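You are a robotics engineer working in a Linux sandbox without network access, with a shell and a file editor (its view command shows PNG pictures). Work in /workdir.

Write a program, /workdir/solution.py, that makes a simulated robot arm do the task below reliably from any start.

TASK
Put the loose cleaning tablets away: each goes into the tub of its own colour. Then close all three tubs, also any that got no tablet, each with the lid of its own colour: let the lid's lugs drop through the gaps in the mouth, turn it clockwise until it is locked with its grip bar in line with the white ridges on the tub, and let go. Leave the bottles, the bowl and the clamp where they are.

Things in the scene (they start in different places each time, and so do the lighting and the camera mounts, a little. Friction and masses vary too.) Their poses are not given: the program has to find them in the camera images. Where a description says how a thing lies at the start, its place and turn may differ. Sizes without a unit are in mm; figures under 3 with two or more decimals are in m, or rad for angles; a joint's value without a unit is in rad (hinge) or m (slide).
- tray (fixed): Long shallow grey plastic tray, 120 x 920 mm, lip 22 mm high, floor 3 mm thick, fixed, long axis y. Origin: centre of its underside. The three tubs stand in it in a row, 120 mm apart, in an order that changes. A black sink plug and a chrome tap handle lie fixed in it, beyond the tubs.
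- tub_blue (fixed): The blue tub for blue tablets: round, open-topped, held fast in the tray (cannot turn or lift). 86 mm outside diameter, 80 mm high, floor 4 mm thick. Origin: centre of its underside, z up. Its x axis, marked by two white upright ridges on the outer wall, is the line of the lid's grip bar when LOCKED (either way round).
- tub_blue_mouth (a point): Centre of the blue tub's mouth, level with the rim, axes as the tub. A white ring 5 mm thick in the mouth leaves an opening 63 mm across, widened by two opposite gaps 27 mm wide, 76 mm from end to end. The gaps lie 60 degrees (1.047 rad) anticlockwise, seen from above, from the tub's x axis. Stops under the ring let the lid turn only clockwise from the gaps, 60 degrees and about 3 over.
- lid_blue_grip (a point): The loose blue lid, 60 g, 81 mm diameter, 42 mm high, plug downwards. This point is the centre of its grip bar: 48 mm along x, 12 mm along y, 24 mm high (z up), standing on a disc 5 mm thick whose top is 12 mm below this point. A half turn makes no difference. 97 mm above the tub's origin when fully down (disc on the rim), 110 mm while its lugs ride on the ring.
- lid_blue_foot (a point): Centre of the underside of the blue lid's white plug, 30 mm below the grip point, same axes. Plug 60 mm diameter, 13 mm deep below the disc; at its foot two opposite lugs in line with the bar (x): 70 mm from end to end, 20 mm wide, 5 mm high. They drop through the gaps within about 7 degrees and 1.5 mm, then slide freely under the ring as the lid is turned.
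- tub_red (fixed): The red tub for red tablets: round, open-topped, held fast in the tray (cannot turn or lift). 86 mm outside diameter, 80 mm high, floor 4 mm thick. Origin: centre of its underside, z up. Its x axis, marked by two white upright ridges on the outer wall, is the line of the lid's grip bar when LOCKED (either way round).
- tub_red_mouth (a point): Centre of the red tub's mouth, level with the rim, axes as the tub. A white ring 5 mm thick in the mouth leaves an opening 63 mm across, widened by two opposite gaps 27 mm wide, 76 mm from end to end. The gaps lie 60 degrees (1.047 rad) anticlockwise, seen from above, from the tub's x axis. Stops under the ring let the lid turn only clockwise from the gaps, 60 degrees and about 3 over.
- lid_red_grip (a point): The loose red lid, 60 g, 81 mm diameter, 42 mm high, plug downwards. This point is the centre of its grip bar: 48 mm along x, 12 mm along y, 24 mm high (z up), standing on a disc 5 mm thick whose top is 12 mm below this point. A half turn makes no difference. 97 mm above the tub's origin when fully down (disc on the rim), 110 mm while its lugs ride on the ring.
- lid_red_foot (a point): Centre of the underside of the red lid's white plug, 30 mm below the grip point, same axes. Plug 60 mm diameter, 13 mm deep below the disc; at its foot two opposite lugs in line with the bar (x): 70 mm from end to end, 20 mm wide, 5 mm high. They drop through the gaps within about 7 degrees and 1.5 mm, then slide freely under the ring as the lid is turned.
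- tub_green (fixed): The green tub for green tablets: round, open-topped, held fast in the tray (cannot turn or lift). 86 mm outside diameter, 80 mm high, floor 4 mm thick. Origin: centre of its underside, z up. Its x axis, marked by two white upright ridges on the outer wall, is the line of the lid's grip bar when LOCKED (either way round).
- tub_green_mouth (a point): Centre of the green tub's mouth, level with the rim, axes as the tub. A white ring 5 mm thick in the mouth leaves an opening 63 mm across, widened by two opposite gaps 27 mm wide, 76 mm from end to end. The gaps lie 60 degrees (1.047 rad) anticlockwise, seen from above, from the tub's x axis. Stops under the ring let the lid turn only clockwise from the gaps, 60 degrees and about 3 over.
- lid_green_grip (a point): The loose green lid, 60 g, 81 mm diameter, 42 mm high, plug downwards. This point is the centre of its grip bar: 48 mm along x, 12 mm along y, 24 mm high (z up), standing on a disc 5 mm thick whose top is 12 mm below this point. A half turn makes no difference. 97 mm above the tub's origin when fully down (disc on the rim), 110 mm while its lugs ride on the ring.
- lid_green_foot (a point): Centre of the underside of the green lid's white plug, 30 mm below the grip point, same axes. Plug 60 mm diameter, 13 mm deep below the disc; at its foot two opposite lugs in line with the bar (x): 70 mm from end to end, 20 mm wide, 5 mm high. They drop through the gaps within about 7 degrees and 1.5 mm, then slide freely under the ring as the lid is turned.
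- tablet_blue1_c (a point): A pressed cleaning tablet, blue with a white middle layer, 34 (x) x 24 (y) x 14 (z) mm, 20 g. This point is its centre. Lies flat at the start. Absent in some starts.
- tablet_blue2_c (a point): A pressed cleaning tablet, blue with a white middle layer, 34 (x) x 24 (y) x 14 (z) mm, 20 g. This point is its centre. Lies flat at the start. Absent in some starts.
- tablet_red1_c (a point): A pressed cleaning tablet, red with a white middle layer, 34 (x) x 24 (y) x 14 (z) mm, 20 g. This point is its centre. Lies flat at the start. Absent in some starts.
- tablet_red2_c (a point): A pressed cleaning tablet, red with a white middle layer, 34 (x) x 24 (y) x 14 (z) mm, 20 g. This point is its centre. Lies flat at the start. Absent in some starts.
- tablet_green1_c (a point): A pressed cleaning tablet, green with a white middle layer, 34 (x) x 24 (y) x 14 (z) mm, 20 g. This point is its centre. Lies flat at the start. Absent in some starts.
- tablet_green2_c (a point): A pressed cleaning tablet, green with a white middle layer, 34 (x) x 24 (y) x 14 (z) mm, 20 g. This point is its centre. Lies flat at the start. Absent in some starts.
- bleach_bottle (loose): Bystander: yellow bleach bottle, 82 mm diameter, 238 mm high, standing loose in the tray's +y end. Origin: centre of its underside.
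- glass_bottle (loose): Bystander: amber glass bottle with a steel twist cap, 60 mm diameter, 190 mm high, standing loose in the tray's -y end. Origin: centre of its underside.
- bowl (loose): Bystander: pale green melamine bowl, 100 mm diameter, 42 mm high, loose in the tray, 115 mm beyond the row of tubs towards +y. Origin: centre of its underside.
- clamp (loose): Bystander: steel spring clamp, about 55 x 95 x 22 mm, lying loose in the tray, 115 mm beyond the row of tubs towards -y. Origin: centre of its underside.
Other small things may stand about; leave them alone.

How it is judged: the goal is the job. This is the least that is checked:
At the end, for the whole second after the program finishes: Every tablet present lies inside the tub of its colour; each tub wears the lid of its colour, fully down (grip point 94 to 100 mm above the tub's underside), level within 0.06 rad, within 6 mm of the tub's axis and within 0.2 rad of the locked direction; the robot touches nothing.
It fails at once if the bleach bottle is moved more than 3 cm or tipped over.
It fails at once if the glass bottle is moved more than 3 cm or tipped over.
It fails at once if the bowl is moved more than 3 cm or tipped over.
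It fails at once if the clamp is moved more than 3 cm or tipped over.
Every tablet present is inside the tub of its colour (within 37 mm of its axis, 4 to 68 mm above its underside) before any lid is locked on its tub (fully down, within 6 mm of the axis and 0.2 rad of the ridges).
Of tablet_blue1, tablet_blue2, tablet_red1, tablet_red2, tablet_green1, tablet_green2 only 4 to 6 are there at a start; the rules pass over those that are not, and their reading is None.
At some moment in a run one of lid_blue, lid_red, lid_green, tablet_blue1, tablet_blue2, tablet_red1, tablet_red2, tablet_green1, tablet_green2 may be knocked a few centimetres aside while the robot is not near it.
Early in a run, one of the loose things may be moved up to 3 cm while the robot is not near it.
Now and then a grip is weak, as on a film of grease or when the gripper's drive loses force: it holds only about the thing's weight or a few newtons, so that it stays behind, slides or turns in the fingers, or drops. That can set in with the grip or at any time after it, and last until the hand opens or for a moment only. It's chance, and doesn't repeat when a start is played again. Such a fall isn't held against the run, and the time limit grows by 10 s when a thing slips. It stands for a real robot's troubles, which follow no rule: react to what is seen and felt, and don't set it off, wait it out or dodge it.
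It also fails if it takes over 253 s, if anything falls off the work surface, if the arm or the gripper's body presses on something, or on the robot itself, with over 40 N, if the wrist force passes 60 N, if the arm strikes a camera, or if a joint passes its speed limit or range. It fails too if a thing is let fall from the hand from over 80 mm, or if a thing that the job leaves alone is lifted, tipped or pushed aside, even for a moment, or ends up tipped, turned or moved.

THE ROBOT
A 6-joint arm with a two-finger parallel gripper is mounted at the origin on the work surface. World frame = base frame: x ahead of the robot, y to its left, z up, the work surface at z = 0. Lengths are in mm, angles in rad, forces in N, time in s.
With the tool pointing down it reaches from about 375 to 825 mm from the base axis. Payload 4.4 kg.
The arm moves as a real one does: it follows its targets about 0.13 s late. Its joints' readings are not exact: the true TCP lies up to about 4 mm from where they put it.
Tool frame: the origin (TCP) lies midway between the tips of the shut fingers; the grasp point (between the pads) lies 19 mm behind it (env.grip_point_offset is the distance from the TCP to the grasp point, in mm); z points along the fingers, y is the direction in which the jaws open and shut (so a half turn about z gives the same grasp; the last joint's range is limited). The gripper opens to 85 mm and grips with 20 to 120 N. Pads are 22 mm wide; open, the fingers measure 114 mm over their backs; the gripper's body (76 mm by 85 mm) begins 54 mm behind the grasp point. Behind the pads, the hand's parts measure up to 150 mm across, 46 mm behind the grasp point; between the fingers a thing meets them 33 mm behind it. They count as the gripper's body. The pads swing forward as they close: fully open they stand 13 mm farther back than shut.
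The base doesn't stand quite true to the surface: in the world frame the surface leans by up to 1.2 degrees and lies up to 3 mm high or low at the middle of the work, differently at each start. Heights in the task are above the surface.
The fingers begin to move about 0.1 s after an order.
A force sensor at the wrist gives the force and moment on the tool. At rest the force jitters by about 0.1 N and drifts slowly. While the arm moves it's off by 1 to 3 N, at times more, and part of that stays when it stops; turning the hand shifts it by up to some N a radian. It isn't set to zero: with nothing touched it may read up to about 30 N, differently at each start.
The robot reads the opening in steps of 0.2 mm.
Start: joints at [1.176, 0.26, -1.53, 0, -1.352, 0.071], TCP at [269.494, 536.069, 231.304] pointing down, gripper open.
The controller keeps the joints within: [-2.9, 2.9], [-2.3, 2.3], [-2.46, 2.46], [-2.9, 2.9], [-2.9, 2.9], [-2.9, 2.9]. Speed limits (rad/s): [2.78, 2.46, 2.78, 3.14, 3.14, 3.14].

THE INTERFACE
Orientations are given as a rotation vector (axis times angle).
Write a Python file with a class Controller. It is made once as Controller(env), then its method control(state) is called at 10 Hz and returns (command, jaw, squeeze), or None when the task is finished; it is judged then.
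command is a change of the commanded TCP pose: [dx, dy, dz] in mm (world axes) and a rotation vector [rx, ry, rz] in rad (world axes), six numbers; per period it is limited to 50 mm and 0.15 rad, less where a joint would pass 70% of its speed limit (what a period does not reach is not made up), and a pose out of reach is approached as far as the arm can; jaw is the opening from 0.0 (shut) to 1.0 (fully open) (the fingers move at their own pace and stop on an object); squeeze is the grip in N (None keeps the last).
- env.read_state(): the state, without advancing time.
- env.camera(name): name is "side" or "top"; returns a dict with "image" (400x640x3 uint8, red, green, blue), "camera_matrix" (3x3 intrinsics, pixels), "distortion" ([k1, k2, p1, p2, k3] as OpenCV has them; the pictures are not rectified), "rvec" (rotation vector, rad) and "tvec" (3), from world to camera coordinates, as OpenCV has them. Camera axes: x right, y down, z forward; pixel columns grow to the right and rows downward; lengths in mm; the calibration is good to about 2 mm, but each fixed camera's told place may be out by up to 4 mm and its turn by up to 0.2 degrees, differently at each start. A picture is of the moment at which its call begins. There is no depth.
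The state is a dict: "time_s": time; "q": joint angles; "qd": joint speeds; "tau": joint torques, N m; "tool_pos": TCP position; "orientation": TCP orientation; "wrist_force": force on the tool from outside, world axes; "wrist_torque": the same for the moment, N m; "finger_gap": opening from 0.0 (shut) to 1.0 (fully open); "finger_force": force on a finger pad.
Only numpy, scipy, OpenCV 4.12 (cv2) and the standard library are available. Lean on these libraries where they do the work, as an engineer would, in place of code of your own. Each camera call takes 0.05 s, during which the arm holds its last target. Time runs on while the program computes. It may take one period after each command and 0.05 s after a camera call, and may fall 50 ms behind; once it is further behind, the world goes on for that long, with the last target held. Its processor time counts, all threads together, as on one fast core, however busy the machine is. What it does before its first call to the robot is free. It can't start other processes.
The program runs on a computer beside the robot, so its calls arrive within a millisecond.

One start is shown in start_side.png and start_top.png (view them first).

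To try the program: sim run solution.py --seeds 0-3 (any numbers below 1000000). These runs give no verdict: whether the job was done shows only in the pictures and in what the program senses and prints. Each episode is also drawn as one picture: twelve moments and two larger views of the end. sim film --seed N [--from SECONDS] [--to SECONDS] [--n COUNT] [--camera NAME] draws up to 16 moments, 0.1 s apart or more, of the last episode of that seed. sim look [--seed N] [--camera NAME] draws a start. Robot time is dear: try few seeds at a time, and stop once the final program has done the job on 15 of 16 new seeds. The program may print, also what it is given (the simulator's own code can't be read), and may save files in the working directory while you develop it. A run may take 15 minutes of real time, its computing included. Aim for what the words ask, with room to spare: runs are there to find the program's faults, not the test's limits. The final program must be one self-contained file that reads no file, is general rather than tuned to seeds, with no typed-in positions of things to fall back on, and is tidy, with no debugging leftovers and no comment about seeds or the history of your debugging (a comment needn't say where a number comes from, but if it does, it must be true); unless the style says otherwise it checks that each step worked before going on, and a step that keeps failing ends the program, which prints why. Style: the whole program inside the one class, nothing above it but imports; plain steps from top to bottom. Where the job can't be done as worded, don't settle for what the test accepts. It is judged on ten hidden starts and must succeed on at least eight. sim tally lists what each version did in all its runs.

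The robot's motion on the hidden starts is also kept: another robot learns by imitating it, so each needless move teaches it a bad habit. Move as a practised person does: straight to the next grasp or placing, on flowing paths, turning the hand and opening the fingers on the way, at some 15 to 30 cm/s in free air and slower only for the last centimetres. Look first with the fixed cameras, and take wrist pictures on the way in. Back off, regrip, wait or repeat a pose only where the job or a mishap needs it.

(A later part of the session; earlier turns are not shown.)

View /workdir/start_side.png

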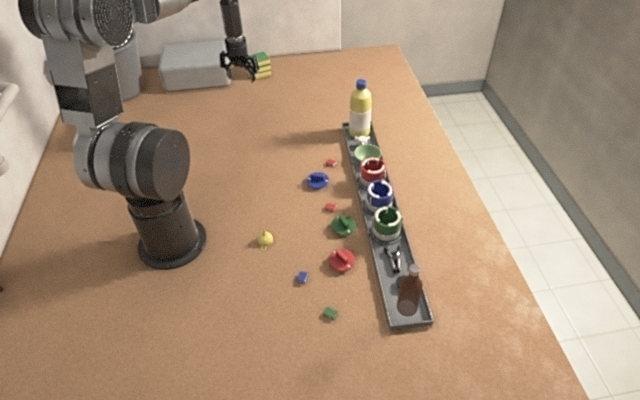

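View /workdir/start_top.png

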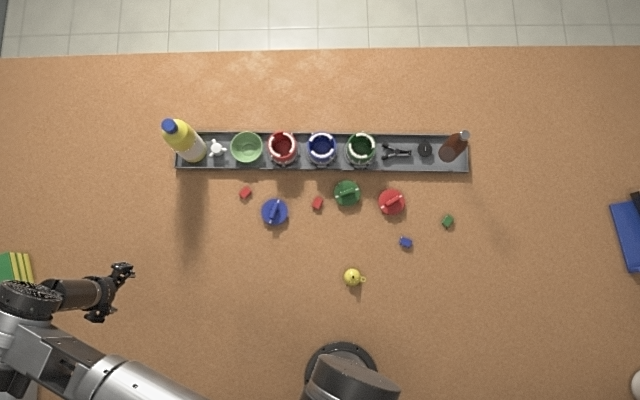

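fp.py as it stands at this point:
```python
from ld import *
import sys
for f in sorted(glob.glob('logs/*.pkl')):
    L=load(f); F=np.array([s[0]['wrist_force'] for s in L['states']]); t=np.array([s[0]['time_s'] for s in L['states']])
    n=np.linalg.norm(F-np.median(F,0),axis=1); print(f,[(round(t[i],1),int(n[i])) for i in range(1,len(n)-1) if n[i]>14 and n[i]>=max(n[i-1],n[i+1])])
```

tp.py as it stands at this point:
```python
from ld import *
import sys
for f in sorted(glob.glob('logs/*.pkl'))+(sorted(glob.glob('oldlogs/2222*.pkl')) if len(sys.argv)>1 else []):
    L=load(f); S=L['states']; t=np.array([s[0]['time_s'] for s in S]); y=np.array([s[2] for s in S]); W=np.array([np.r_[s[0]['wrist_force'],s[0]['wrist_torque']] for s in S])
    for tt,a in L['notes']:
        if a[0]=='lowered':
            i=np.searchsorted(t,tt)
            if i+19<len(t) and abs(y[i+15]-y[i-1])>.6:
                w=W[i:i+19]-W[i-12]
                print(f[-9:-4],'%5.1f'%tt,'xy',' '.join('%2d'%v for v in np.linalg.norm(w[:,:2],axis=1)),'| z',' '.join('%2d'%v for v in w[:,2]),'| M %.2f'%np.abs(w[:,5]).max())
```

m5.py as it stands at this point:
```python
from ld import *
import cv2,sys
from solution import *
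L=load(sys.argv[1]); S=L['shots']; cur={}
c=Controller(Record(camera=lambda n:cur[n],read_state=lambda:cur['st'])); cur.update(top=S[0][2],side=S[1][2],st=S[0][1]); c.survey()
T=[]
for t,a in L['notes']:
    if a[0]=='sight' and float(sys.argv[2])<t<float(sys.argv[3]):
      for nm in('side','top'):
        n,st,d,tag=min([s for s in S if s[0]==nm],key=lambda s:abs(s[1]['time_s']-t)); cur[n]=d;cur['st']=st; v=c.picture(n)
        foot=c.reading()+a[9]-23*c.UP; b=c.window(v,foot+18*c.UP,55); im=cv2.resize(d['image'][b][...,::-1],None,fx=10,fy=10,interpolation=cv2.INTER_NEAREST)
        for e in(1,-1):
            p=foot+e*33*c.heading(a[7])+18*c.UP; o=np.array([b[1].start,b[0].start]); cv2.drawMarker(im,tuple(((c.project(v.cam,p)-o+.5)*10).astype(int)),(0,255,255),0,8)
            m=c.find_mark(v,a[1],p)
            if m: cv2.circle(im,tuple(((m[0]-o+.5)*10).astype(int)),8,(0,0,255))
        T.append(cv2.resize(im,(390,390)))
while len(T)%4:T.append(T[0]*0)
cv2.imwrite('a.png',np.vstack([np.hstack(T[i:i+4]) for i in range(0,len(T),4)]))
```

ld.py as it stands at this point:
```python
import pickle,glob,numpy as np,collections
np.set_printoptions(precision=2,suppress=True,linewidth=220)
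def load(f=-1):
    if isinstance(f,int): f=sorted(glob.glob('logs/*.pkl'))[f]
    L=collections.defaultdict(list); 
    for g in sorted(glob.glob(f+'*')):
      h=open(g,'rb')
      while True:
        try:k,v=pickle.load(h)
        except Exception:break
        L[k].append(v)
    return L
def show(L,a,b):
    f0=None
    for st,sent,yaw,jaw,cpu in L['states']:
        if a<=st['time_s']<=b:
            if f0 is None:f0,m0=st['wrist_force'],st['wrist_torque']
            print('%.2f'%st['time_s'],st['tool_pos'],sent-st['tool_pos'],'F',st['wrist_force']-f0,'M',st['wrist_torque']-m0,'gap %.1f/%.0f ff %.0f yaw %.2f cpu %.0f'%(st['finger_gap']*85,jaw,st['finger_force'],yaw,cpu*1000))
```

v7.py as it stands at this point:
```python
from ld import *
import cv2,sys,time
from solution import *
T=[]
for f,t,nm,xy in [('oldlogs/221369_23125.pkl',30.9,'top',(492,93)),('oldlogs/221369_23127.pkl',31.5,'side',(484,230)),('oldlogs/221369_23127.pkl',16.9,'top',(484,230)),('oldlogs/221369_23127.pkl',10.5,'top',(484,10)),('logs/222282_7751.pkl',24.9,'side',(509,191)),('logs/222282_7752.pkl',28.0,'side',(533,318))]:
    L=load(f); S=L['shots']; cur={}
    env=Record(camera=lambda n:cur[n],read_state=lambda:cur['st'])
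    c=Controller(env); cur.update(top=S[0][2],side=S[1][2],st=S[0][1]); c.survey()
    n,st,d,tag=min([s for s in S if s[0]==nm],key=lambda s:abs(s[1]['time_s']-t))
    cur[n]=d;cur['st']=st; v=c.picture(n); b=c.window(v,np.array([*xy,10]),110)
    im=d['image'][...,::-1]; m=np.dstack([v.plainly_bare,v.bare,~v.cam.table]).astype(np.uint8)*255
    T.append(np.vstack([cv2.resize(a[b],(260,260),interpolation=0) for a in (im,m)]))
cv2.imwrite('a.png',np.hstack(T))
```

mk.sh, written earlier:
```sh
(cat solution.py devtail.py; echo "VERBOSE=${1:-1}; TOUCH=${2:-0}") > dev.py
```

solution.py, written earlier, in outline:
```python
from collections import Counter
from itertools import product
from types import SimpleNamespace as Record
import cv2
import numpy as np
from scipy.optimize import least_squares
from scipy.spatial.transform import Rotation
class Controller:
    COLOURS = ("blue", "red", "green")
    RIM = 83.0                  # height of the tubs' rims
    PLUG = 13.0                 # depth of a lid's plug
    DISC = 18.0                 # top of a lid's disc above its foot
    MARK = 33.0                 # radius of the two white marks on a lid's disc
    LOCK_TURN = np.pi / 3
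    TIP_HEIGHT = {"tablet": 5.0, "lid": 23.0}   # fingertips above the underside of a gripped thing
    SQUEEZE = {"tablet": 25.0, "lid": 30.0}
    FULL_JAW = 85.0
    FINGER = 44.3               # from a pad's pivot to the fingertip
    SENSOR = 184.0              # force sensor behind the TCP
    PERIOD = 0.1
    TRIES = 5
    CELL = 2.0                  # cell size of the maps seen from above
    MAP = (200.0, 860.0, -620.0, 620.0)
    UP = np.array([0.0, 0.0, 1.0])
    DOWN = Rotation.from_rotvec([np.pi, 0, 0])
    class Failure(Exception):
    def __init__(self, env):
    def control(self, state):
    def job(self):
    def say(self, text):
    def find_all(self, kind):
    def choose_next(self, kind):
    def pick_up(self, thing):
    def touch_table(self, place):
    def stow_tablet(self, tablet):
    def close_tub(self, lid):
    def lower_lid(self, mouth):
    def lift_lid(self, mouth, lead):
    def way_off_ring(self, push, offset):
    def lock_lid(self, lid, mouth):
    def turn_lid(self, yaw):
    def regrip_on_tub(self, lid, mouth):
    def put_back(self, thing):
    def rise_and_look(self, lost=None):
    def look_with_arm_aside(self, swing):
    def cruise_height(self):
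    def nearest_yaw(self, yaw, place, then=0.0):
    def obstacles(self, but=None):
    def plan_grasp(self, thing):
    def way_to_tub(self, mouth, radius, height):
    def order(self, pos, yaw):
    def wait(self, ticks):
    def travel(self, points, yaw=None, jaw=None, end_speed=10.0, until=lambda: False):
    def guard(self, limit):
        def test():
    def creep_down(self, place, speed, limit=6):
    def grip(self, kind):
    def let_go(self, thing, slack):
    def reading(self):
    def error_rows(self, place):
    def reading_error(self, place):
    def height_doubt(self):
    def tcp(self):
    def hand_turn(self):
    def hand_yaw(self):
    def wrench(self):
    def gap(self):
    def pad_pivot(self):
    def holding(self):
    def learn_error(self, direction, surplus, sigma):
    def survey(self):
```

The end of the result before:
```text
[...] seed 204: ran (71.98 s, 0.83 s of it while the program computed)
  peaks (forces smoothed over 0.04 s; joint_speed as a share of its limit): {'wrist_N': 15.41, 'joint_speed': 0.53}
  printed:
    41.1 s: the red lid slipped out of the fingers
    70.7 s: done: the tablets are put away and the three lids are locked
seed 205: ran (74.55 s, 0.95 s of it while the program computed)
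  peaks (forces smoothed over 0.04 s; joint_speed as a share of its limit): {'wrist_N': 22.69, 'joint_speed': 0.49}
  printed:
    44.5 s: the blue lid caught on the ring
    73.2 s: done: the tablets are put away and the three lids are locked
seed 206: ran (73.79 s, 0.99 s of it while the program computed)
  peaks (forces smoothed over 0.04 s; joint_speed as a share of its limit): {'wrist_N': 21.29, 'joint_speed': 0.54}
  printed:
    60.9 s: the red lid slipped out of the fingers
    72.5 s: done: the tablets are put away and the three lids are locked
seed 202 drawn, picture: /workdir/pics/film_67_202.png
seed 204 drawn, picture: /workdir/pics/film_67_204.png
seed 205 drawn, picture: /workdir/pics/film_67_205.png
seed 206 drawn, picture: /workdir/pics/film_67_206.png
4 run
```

```bash
cd /workdir && cat > fe.py <<'E'
import cv2,sys,glob,os,numpy as np
T=[]
for s in sys.argv[1:]:
    im=cv2.imread(max(glob.glob('pics/film_*_%s.png'%s),key=os.path.getmtime))
    a=np.hstack([im[780:1020,130:450],im[780:1020,820:1060]]); a=cv2.resize(a,None,fx=1.5,fy=1.5,interpolation=cv2.INTER_CUBIC); cv2.putText(a,s,(5,20),0,.7,(0,255,255),2); T.append(a)
if len(T)%2:T.append(T[0]*0)
cv2.imwrite('a.png',np.vstack([np.hstack(T[i:i+2]) for i in range(0,len(T),2)]))
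E
sim run solution.py --seeds 207-210; python3 fe.py 202 204 205 206 207 208 209 210
```

View /workdir/a.png

```text
seed 207: stopped at 63.02 s: the force at the wrist passed 60 N (63.02 s, 1.48 s of it while the program computed)
  peaks (forces smoothed over 0.04 s; joint_speed as a share of its limit): {'wrist_N': 60.62, 'joint_speed': 0.48}
  printed:
    8.5 s: the red tablet slipped out of the fingers
    56.7 s: the green lid caught on the ring
    59.1 s: the green lid caught on the ring
seed 208: ran (90.61 s, 1.26 s of it while the program computed)
  peaks (forces smoothed over 0.04 s; joint_speed as a share of its limit): {'wrist_N': 32.7, 'joint_speed': 0.49}
  printed:
    42.7 s: the blue tablet slipped out of the fingers
    66.9 s: the red lid slipped out of the fingers
    89.3 s: done: the tablets are put away and the three lids are locked
seed 209: ran (82.08 s, 1.02 s of it while the program computed)
  peaks (forces smoothed over 0.04 s; joint_speed as a share of its limit): {'wrist_N': 27.12, 'joint_speed': 0.57}
  printed:
    80.8 s: done: the tablets are put away and the three lids are locked
seed 210: ran (90.74 s, 0.64 s of it while the program computed)
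  peaks (forces smoothed over 0.04 s; joint_speed as a share of its limit): {'wrist_N': 21.25, 'joint_speed': 0.58}
  printed:
    37.0 s: the green tablet slipped out of the fingers
    72.4 s: the blue lid did not lock
    89.4 s: done: the tablets are put away and the three lids are locked
seed 207 drawn, picture: /workdir/pics/film_71_207.png
seed 208 drawn, picture: /workdir/pics/film_71_208.png
seed 209 drawn, picture: /workdir/pics/film_71_209.png
seed 210 drawn, picture: /workdir/pics/film_71_210.png
4 run
```

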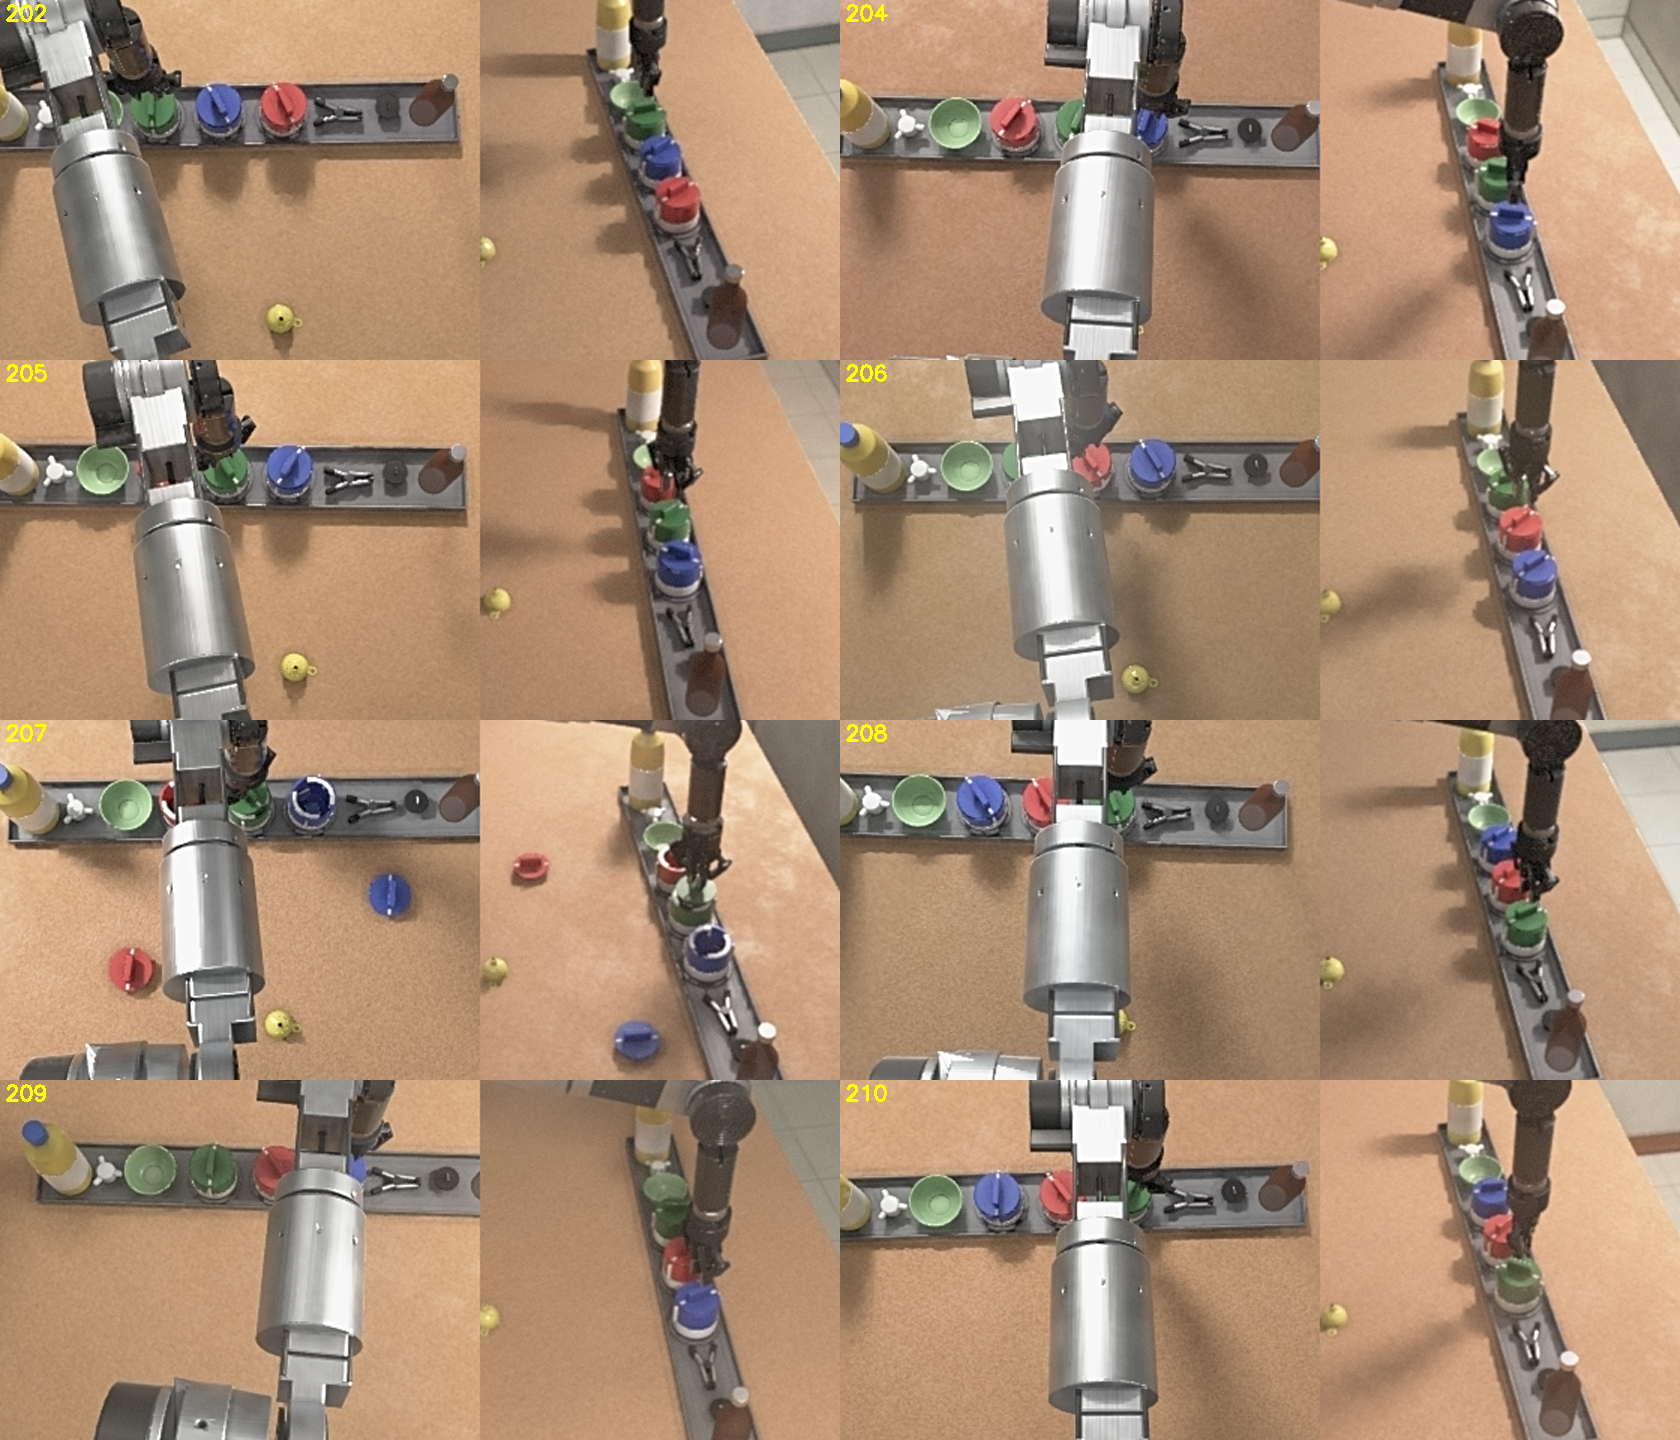

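```bash
cd /workdir && sim film --seed 207 --from 54 --to 63.1 --n 16 --camera side; sh mk.sh 1 0; mv logs/* oldlogs/; sim run dev.py --seeds 207,210 > out.txt; grep -v -E " (hand|pick tablet|grip tablet) " out.txt; python3 fp.py; python3 tp.py
```

```text
picture: /workdir/pics/part_1_207.png
seed 207: ran (78.34 s, 1.19 s of it while the program computed)
  peaks (forces smoothed over 0.04 s; joint_speed as a share of its limit): {'wrist_N': 14.94, 'joint_speed': 0.51}
  printed:
    logs/224989_29007.pkl
    0.1 survey [('lb', [532.0, -251.0]), ('tb', [524.0, 151.0]), ('tb', [439.0, 104.0]), ('lr', [393.0, 237.0]), ('tr', [422.0, -83.0]), ('tr', [424.0, 446.0]), ('lg', [547.0, 1.0]), ('tg', [548.0, -109.0]), ('tg', [388.0, -399.0])]
    5.9 touch [-1.67] [-1.59  5.63 -2.03]
    45.2 pick lid green [546.86   1.14   0.     2.04] room 12 open 36
    47.8 grip lid 11.2 35 [546.64   1.51  22.95] [-0.22  0.36 -0.05]
    50.2 sight green --1--1 [ 1.24 -0.52 32.27] vs tcp [  1.07   2.69 -22.89] yaw 0.81 e [ 0.89  1.65 -1.21]
    53.0 lowered at ring [ 0.11 -0.05  0.08] F [ 0.17 -0.02 -0.14] nudge [0. 0.]
    53.1 sight green --1--1 [ -0.1   -0.4  -13.21] vs tcp [  0.88   2.34 -24.6 ] yaw 0.812 e [ 0.89  1.65 -1.22]
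    54.6 sight green ---1---1 [ -0.12   0.12 -16.24] vs tcp [  2.07   0.9  -26.16] yaw -0.204 e [ 0.88  1.67 -1.22]
    54.9 pick lid blue [ 531.58 -250.68    0.     -0.05] room 12 open 36
    58.3 grip lid 11.2 34 [ 531.65 -250.59   23.48] [0.08 0.08 0.48]
    60.1 sight blue --1--1 [ 1.74 -6.89 35.49] vs tcp [ -0.31   0.74 -23.52] yaw 0.738 e [ 1.01  1.13 -1.06]
    63.0 lowered at ring [0.16 0.28 0.12] F [-0.55 -0.08  0.29] nudge [0. 0.]
    63.0 sight blue --1--1 [ -0.09   0.27 -13.13] vs tcp [ -0.49   0.7  -25.15] yaw 0.736 e [ 1.    1.18 -1.07]
    64.5 sight blue ------- None vs tcp None yaw -0.281 e [ 1.    1.18 -1.07]
    64.9 pick lid red [393.38 237.46   0.     3.03] room 12 open 36
    68.7 grip lid 11.2 34 [393.68 237.59  23.6 ] [0.3  0.13 0.6 ]
    71.0 sight red 4-1 [ 0.7   8.52 35.85] vs tcp [ -0.59  -0.41 -23.94] yaw 1.165 e [ 0.64  2.87 -1.17]
    73.8 lowered at ring [0.18 0.27 0.17] F [0.17 0.03 0.75] nudge [0. 0.]
    73.9 sight red 4-1 [  0.05   0.13 -10.69] vs tcp [ -0.64  -0.52 -23.13] yaw 1.162 e [ 0.65  2.82 -1.17]
    75.4 sight red --1--1 [ -0.25   0.87 -12.45] vs tcp [ -1.22   0.54 -24.95] yaw 0.145 e [ 0.65  2.82 -1.16]
    76.9 s: done: the tablets are put away and the three lids are locked
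seed 210: ran (85.18 s, 0.72 s of it while the program computed)
  peaks (forces smoothed over 0.04 s; joint_speed as a share of its limit): {'wrist_N': 17.62, 'joint_speed': 0.58}
  printed:
    logs/224989_29008.pkl
    0.1 survey [('lb', [470.0, 272.0]), ('tb', [406.0, 168.0]), ('tb', [363.0, 307.0]), ('lr', [513.0, -7.0]), ('tr', [421.0, 16.0]), ('tr', [443.0, -234.0]), ('lg', [449.0, -145.0]), ('tg', [543.0, -166.0]), ('tg', [418.0, 100.0])]
    6.5 touch [2.44] [-0.08 -2.59  2.58]
    22.9 gone [('lg', [449.4, -145.4, 0.0, 2.1])] new []
    26.1 gone [] new [('lg', [449.4, -145.3, 0.0, 2.1])]
    38.0 gone [('lg', [449.4, -145.3, 0.0, 2.1])] new []
    41.2 gone [] new [('lg', [449.4, -145.4, 0.0, 2.1])]
    49.4 pick lid red [512.91  -7.4    0.     2.8 ] room 12 open 36
    52.1 grip lid 11.2 34 [512.62  -6.86  22.9 ] [-0.29  0.54 -0.1 ]
    54.5 sight red 122 [ 1.61 -9.11 31.15] vs tcp [  0.84  -1.23 -23.89] yaw 1.66 e [ 0.96 -2.73  2.9 ]
    57.4 lowered at ring [0.17 0.3  0.03] F [0.34 0.08 0.28] nudge [0. 0.]
    57.4 sight red 112 [ -0.04   0.17 -10.78] vs tcp [  0.74  -1.49 -23.16] yaw 1.663 e [ 0.96 -2.73  2.9 ]
    58.9 sight red 1-1 [ -1.81  -0.07 -11.64] vs tcp [ -0.62  -1.66 -22.84] yaw 0.646 e [ 0.96 -2.73  2.9 ]
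    59.3 pick lid blue [470.01 271.97   0.     0.16] room 12 open 36
    62.4 grip lid 11.2 34 [469.74 272.53  23.19] [-0.27  0.56  0.19]
    64.2 sight blue --1--1 [-0.09  3.59 34.91] vs tcp [ -0.04  -2.41 -23.25] yaw 0.986 e [ 1.08 -2.46  3.19]
    67.0 lowered at ring [0.2  0.23 0.24] F [-0.09  0.14 -0.14] nudge [0. 0.]
    67.1 sight blue --1--1 [ -0.17   0.76 -12.08] vs tcp [ -0.28  -1.97 -23.84] yaw 0.987 e [ 1.08 -2.46  3.19]
    68.6 sight blue ---1---1 [ 0.75 -0.95 -6.64] vs tcp [  0.05  -1.79 -18.38] yaw -0.031 e [ 1.08 -2.46  3.19]
    68.6 s: the blue lid did not lock
    70.2 lowered at ring [  0.41  -1.13 -12.13] F [ 0.04 -0.47 -0.13] nudge [0. 0.]
    70.3 sight blue 2-1 [  0.26  -1.5  -11.98] vs tcp [ -0.21  -2.27 -23.07] yaw 0.985 e [ 1.08 -2.46  3.19]
    71.8 sight blue -3-- [  0.4   -0.09 -13.74] vs tcp [ -0.11  -0.76 -24.82] yaw -0.031 e [ 1.08 -2.46  3.19]
    72.1 pick lid green [ 449.41 -145.39    0.      2.11] room 12 open 36
    75.7 grip lid 11.2 35 [ 449.53 -145.24   23.56] [0.12 0.15 0.56]
    77.8 sight green ------ None vs tcp None yaw 0.405 e [ 1.02 -2.61  3.  ]
    80.7 lowered at ring [0.18 0.29 0.22] F [2.93 5.5  1.37] nudge [0. 0.]
    80.7 sight green --1--1 [ -0.32  -1.14 -11.56] vs tcp [ -0.37  -1.65 -23.34] yaw 0.408 e [ 1.02 -2.6   3.01]
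    82.2 sight green 4--- [  0.06  -0.02 -12.64] vs tcp [ -0.04  -0.47 -24.4 ] yaw -0.609 e [ 1.02 -2.6   3.01]
    83.8 s: done: the tablets are put away and the three lids are locked
seed 207 drawn, picture: /workdir/pics/film_73_207.png
seed 210 drawn, picture: /workdir/pics/film_73_210.png
2 run
logs/224989_29007.pkl [(np.float64(13.1), 14), (np.float64(25.7), 15), (np.float64(32.7), 15), (np.float64(47.8), 14), (np.float64(68.7), 16)]
logs/224989_29008.pkl [(np.float64(6.1), 17), (np.float64(13.3), 14), (np.float64(19.8), 14), (np.float64(28.9), 14), (np.float64(52.1), 14), (np.float64(62.4), 14)]
29007  53.0 xy  0  0  0  0  0  0  1  0  0  0  0  1  0  0  0  0  0  0  0 | z  0  0  0  0  0  0  0  0  0  0  0  0  0  0  0  0  0  0  0 | M 0.02
29007  63.0 xy  0  0  0  0  0  1  0  0  0  0  0  0  0  1  0  0  0  0  0 | z  0  0  0  0  0  0  0  0  0  0  0  0  0  0  0  0  0  0  0 | M 0.03
29007  73.8 xy  0  0  0  0  0  0  0  0  0  0  1  0  0  0  0  0  0  0  0 | z  0  0  0  0  0  0  0  0  0  0 -1  0  0  0  0  0  0  0  0 | M 0.02
29008  57.4 xy  0  0  0  0  0  1  0  0  0  0  0  1  0  0  0  0  0  0  0 | z  0  0  0  0  0  0  0  0  0  0  0  0  0  0  0  0  0  0  0 | M 0.09
29008  67.0 xy  0  0  0  0  0  1  0  0  0  0  0  0  0  0  0  0  0  0  0 | z  0  0  0  0  0  0  0  0  0  0  0 -1  0  0  0  0  0  0  0 | M 0.24
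29008  70.2 xy  0  0  0  0  0  0  0  0  0  0  0  0  0  0  0  0  0  0  0 | z  0  0  0  0  0  1  0  0  0  0  1  1  1  1  0  1  1  1  1 | M 0.21
29008  80.7 xy  5  5  4  3  1  1  0  0  0  0  0  0  0  0  0  0  0  0  0 | z  1  0  0  0  0  0  0  0  0  0  0  0  0  0  0  0  0  0  0 | M 0.26
```

View /workdir/pics/part_1_207.png

```bash
cd /workdir && python3 m5.py logs/224989_29007.pkl 45 66; cp a.png b.png; python3 m5.py logs/224989_29008.pkl 63 83; python3 -c "
import cv2,numpy as np
a=np.vstack([cv2.imread('b.png'),cv2.imread('a.png')]); cv2.imwrite('a.png',cv2.resize(a,None,fx=.7,fy=.7,interpolation=cv2.INTER_AREA))"
```

View /workdir/a.png

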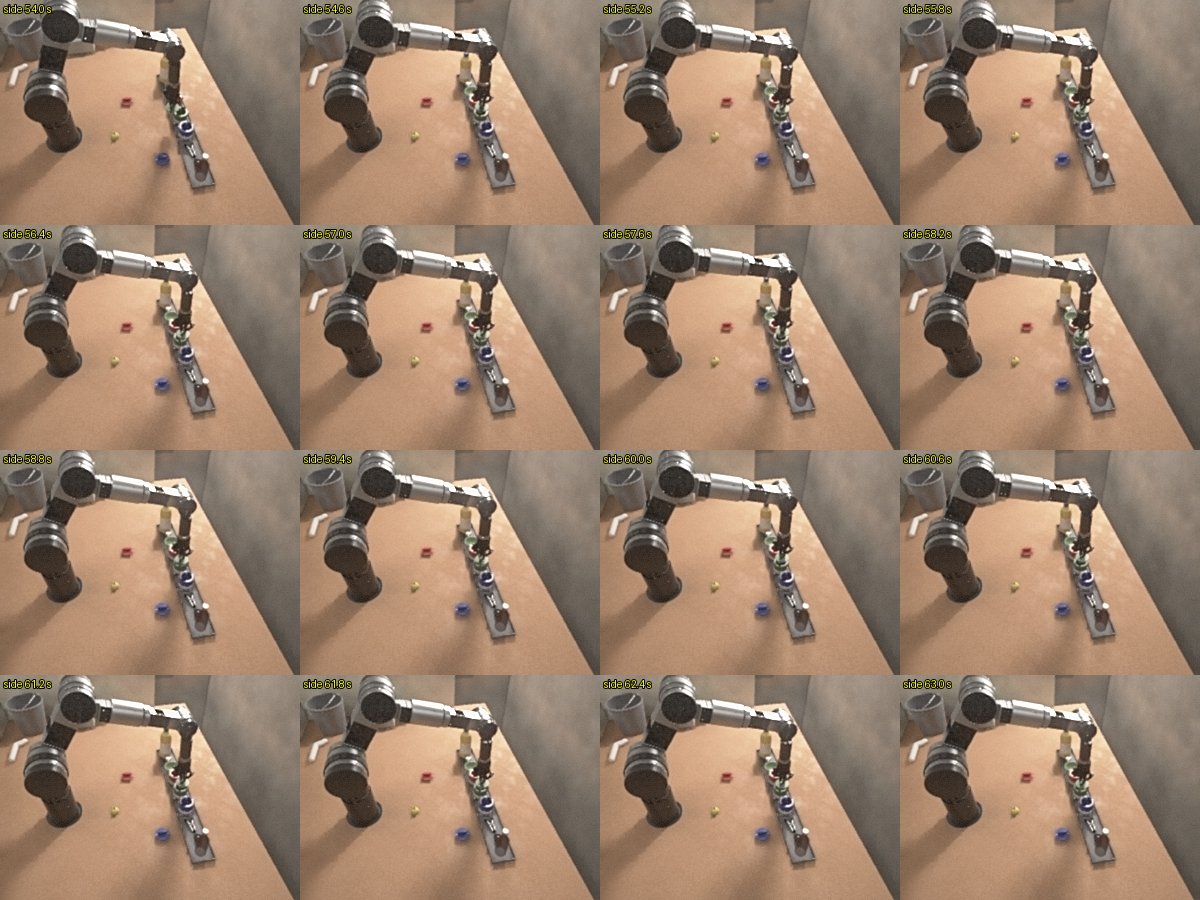

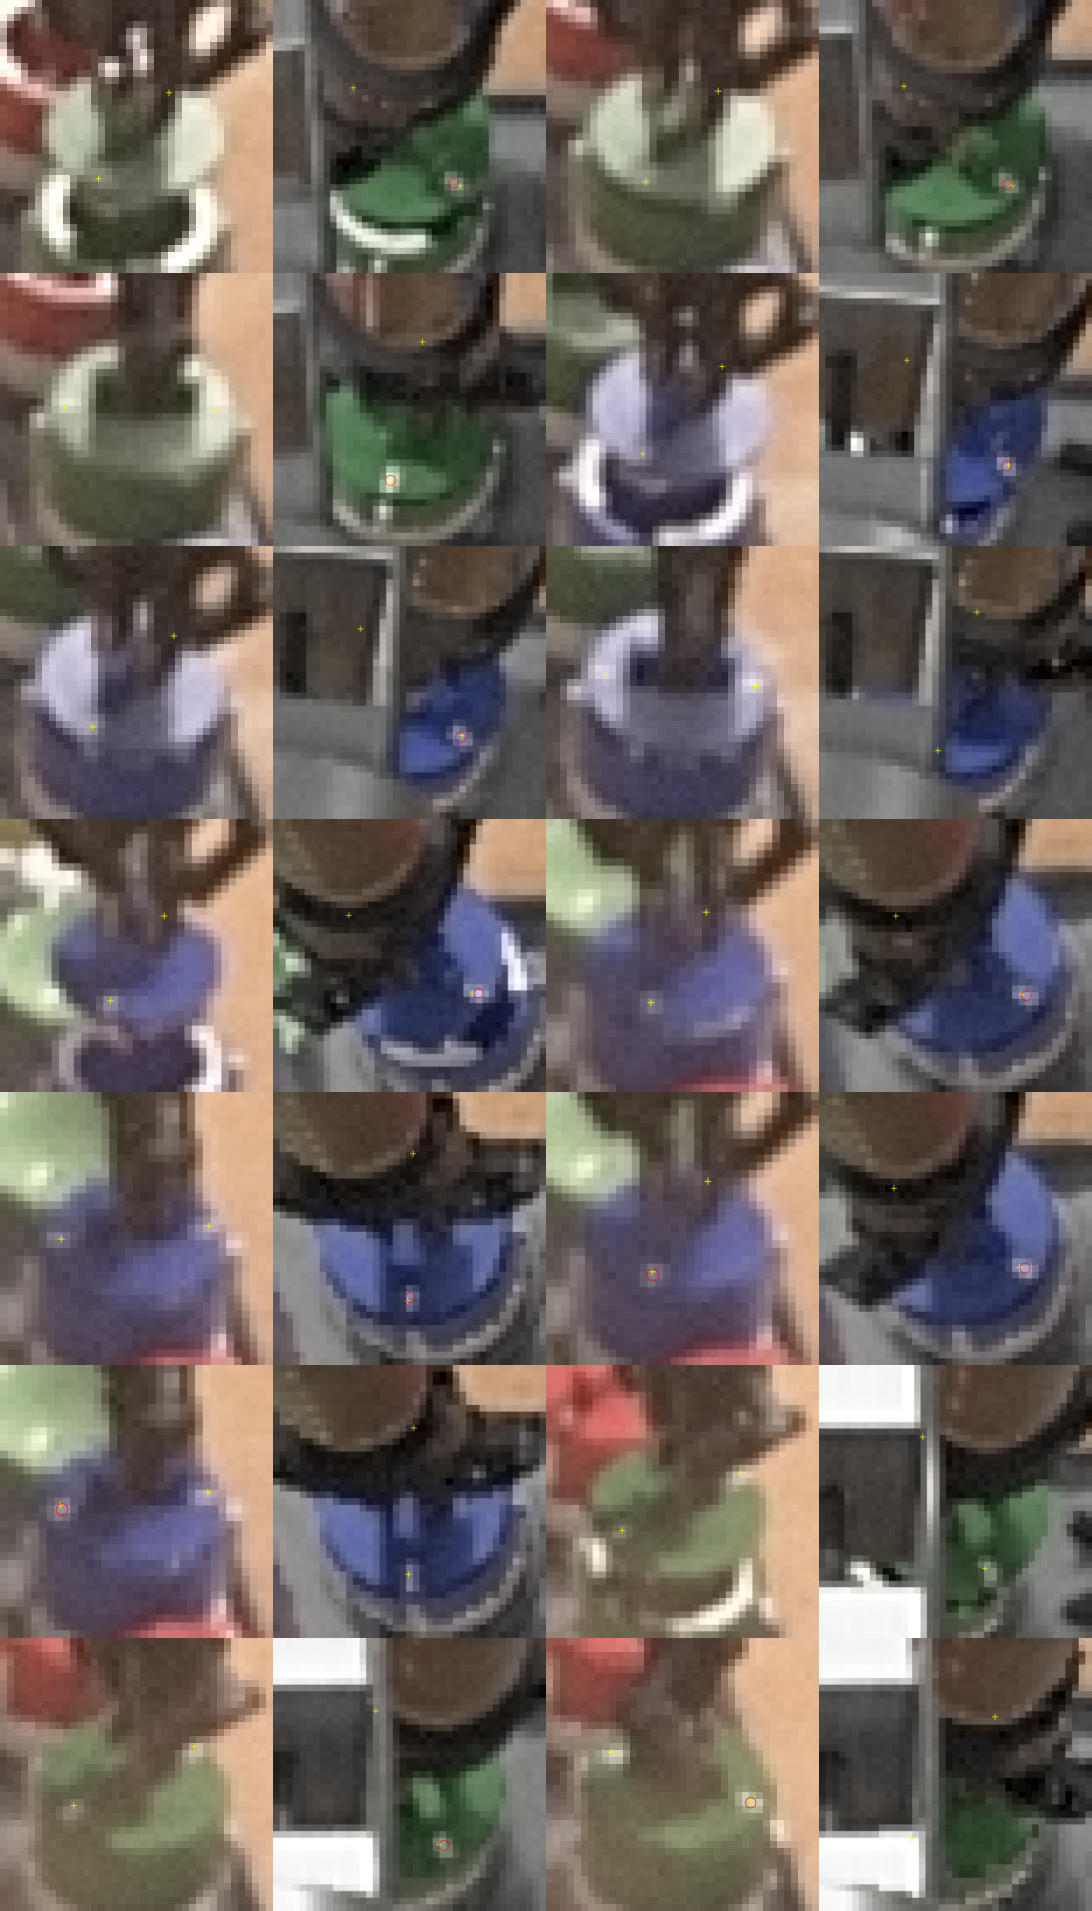

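```bash
cd /workdir && cat > v7.py <<'E'
from ld import *
import cv2,sys,time
from solution import *
T=[]
L=load('logs/224989_29008.pkl'); S=L['shots']; cur={}
c=Controller(Record(camera=lambda n:cur[n],read_state=lambda:cur['st'])); cur.update(top=S[0][2],side=S[1][2],st=S[0][1]); c.survey()
lid=[t for t in c.things if t.kind=='lid' and t.colour=='green'][0]
for n,st,d,tag in S:
    if st['time_s']>70: break
    cur[n]=d;cur['st']=st; v=c.picture(n); e=c.project(v.cam,c.outline(lid,-3)); g=c.sample(v.plainly_bare,e).mean()
    if g>.08 or st['time_s']<.2:
        print(n,st['time_s'],g); b=c.window(v,lid.pose[:3],90)
        im=d['image'][...,::-1]; m=np.dstack([v.plainly_bare,v.bare,v.masks['green']]).astype(np.uint8)*255
        for u,w in np.rint(e).astype(int): m[w,u]//=2
        T.append(np.vstack([cv2.resize(a[b],(260,260),interpolation=0) for a in (im,m)]))
cv2.imwrite('a.png',np.hstack(T[:6]))
E
python3 v7.py
```

View /workdir/a.png

```text
top 0.0 0.0
side 0.05 0.0
side 22.925 0.21875
side 38.025 0.3125
```

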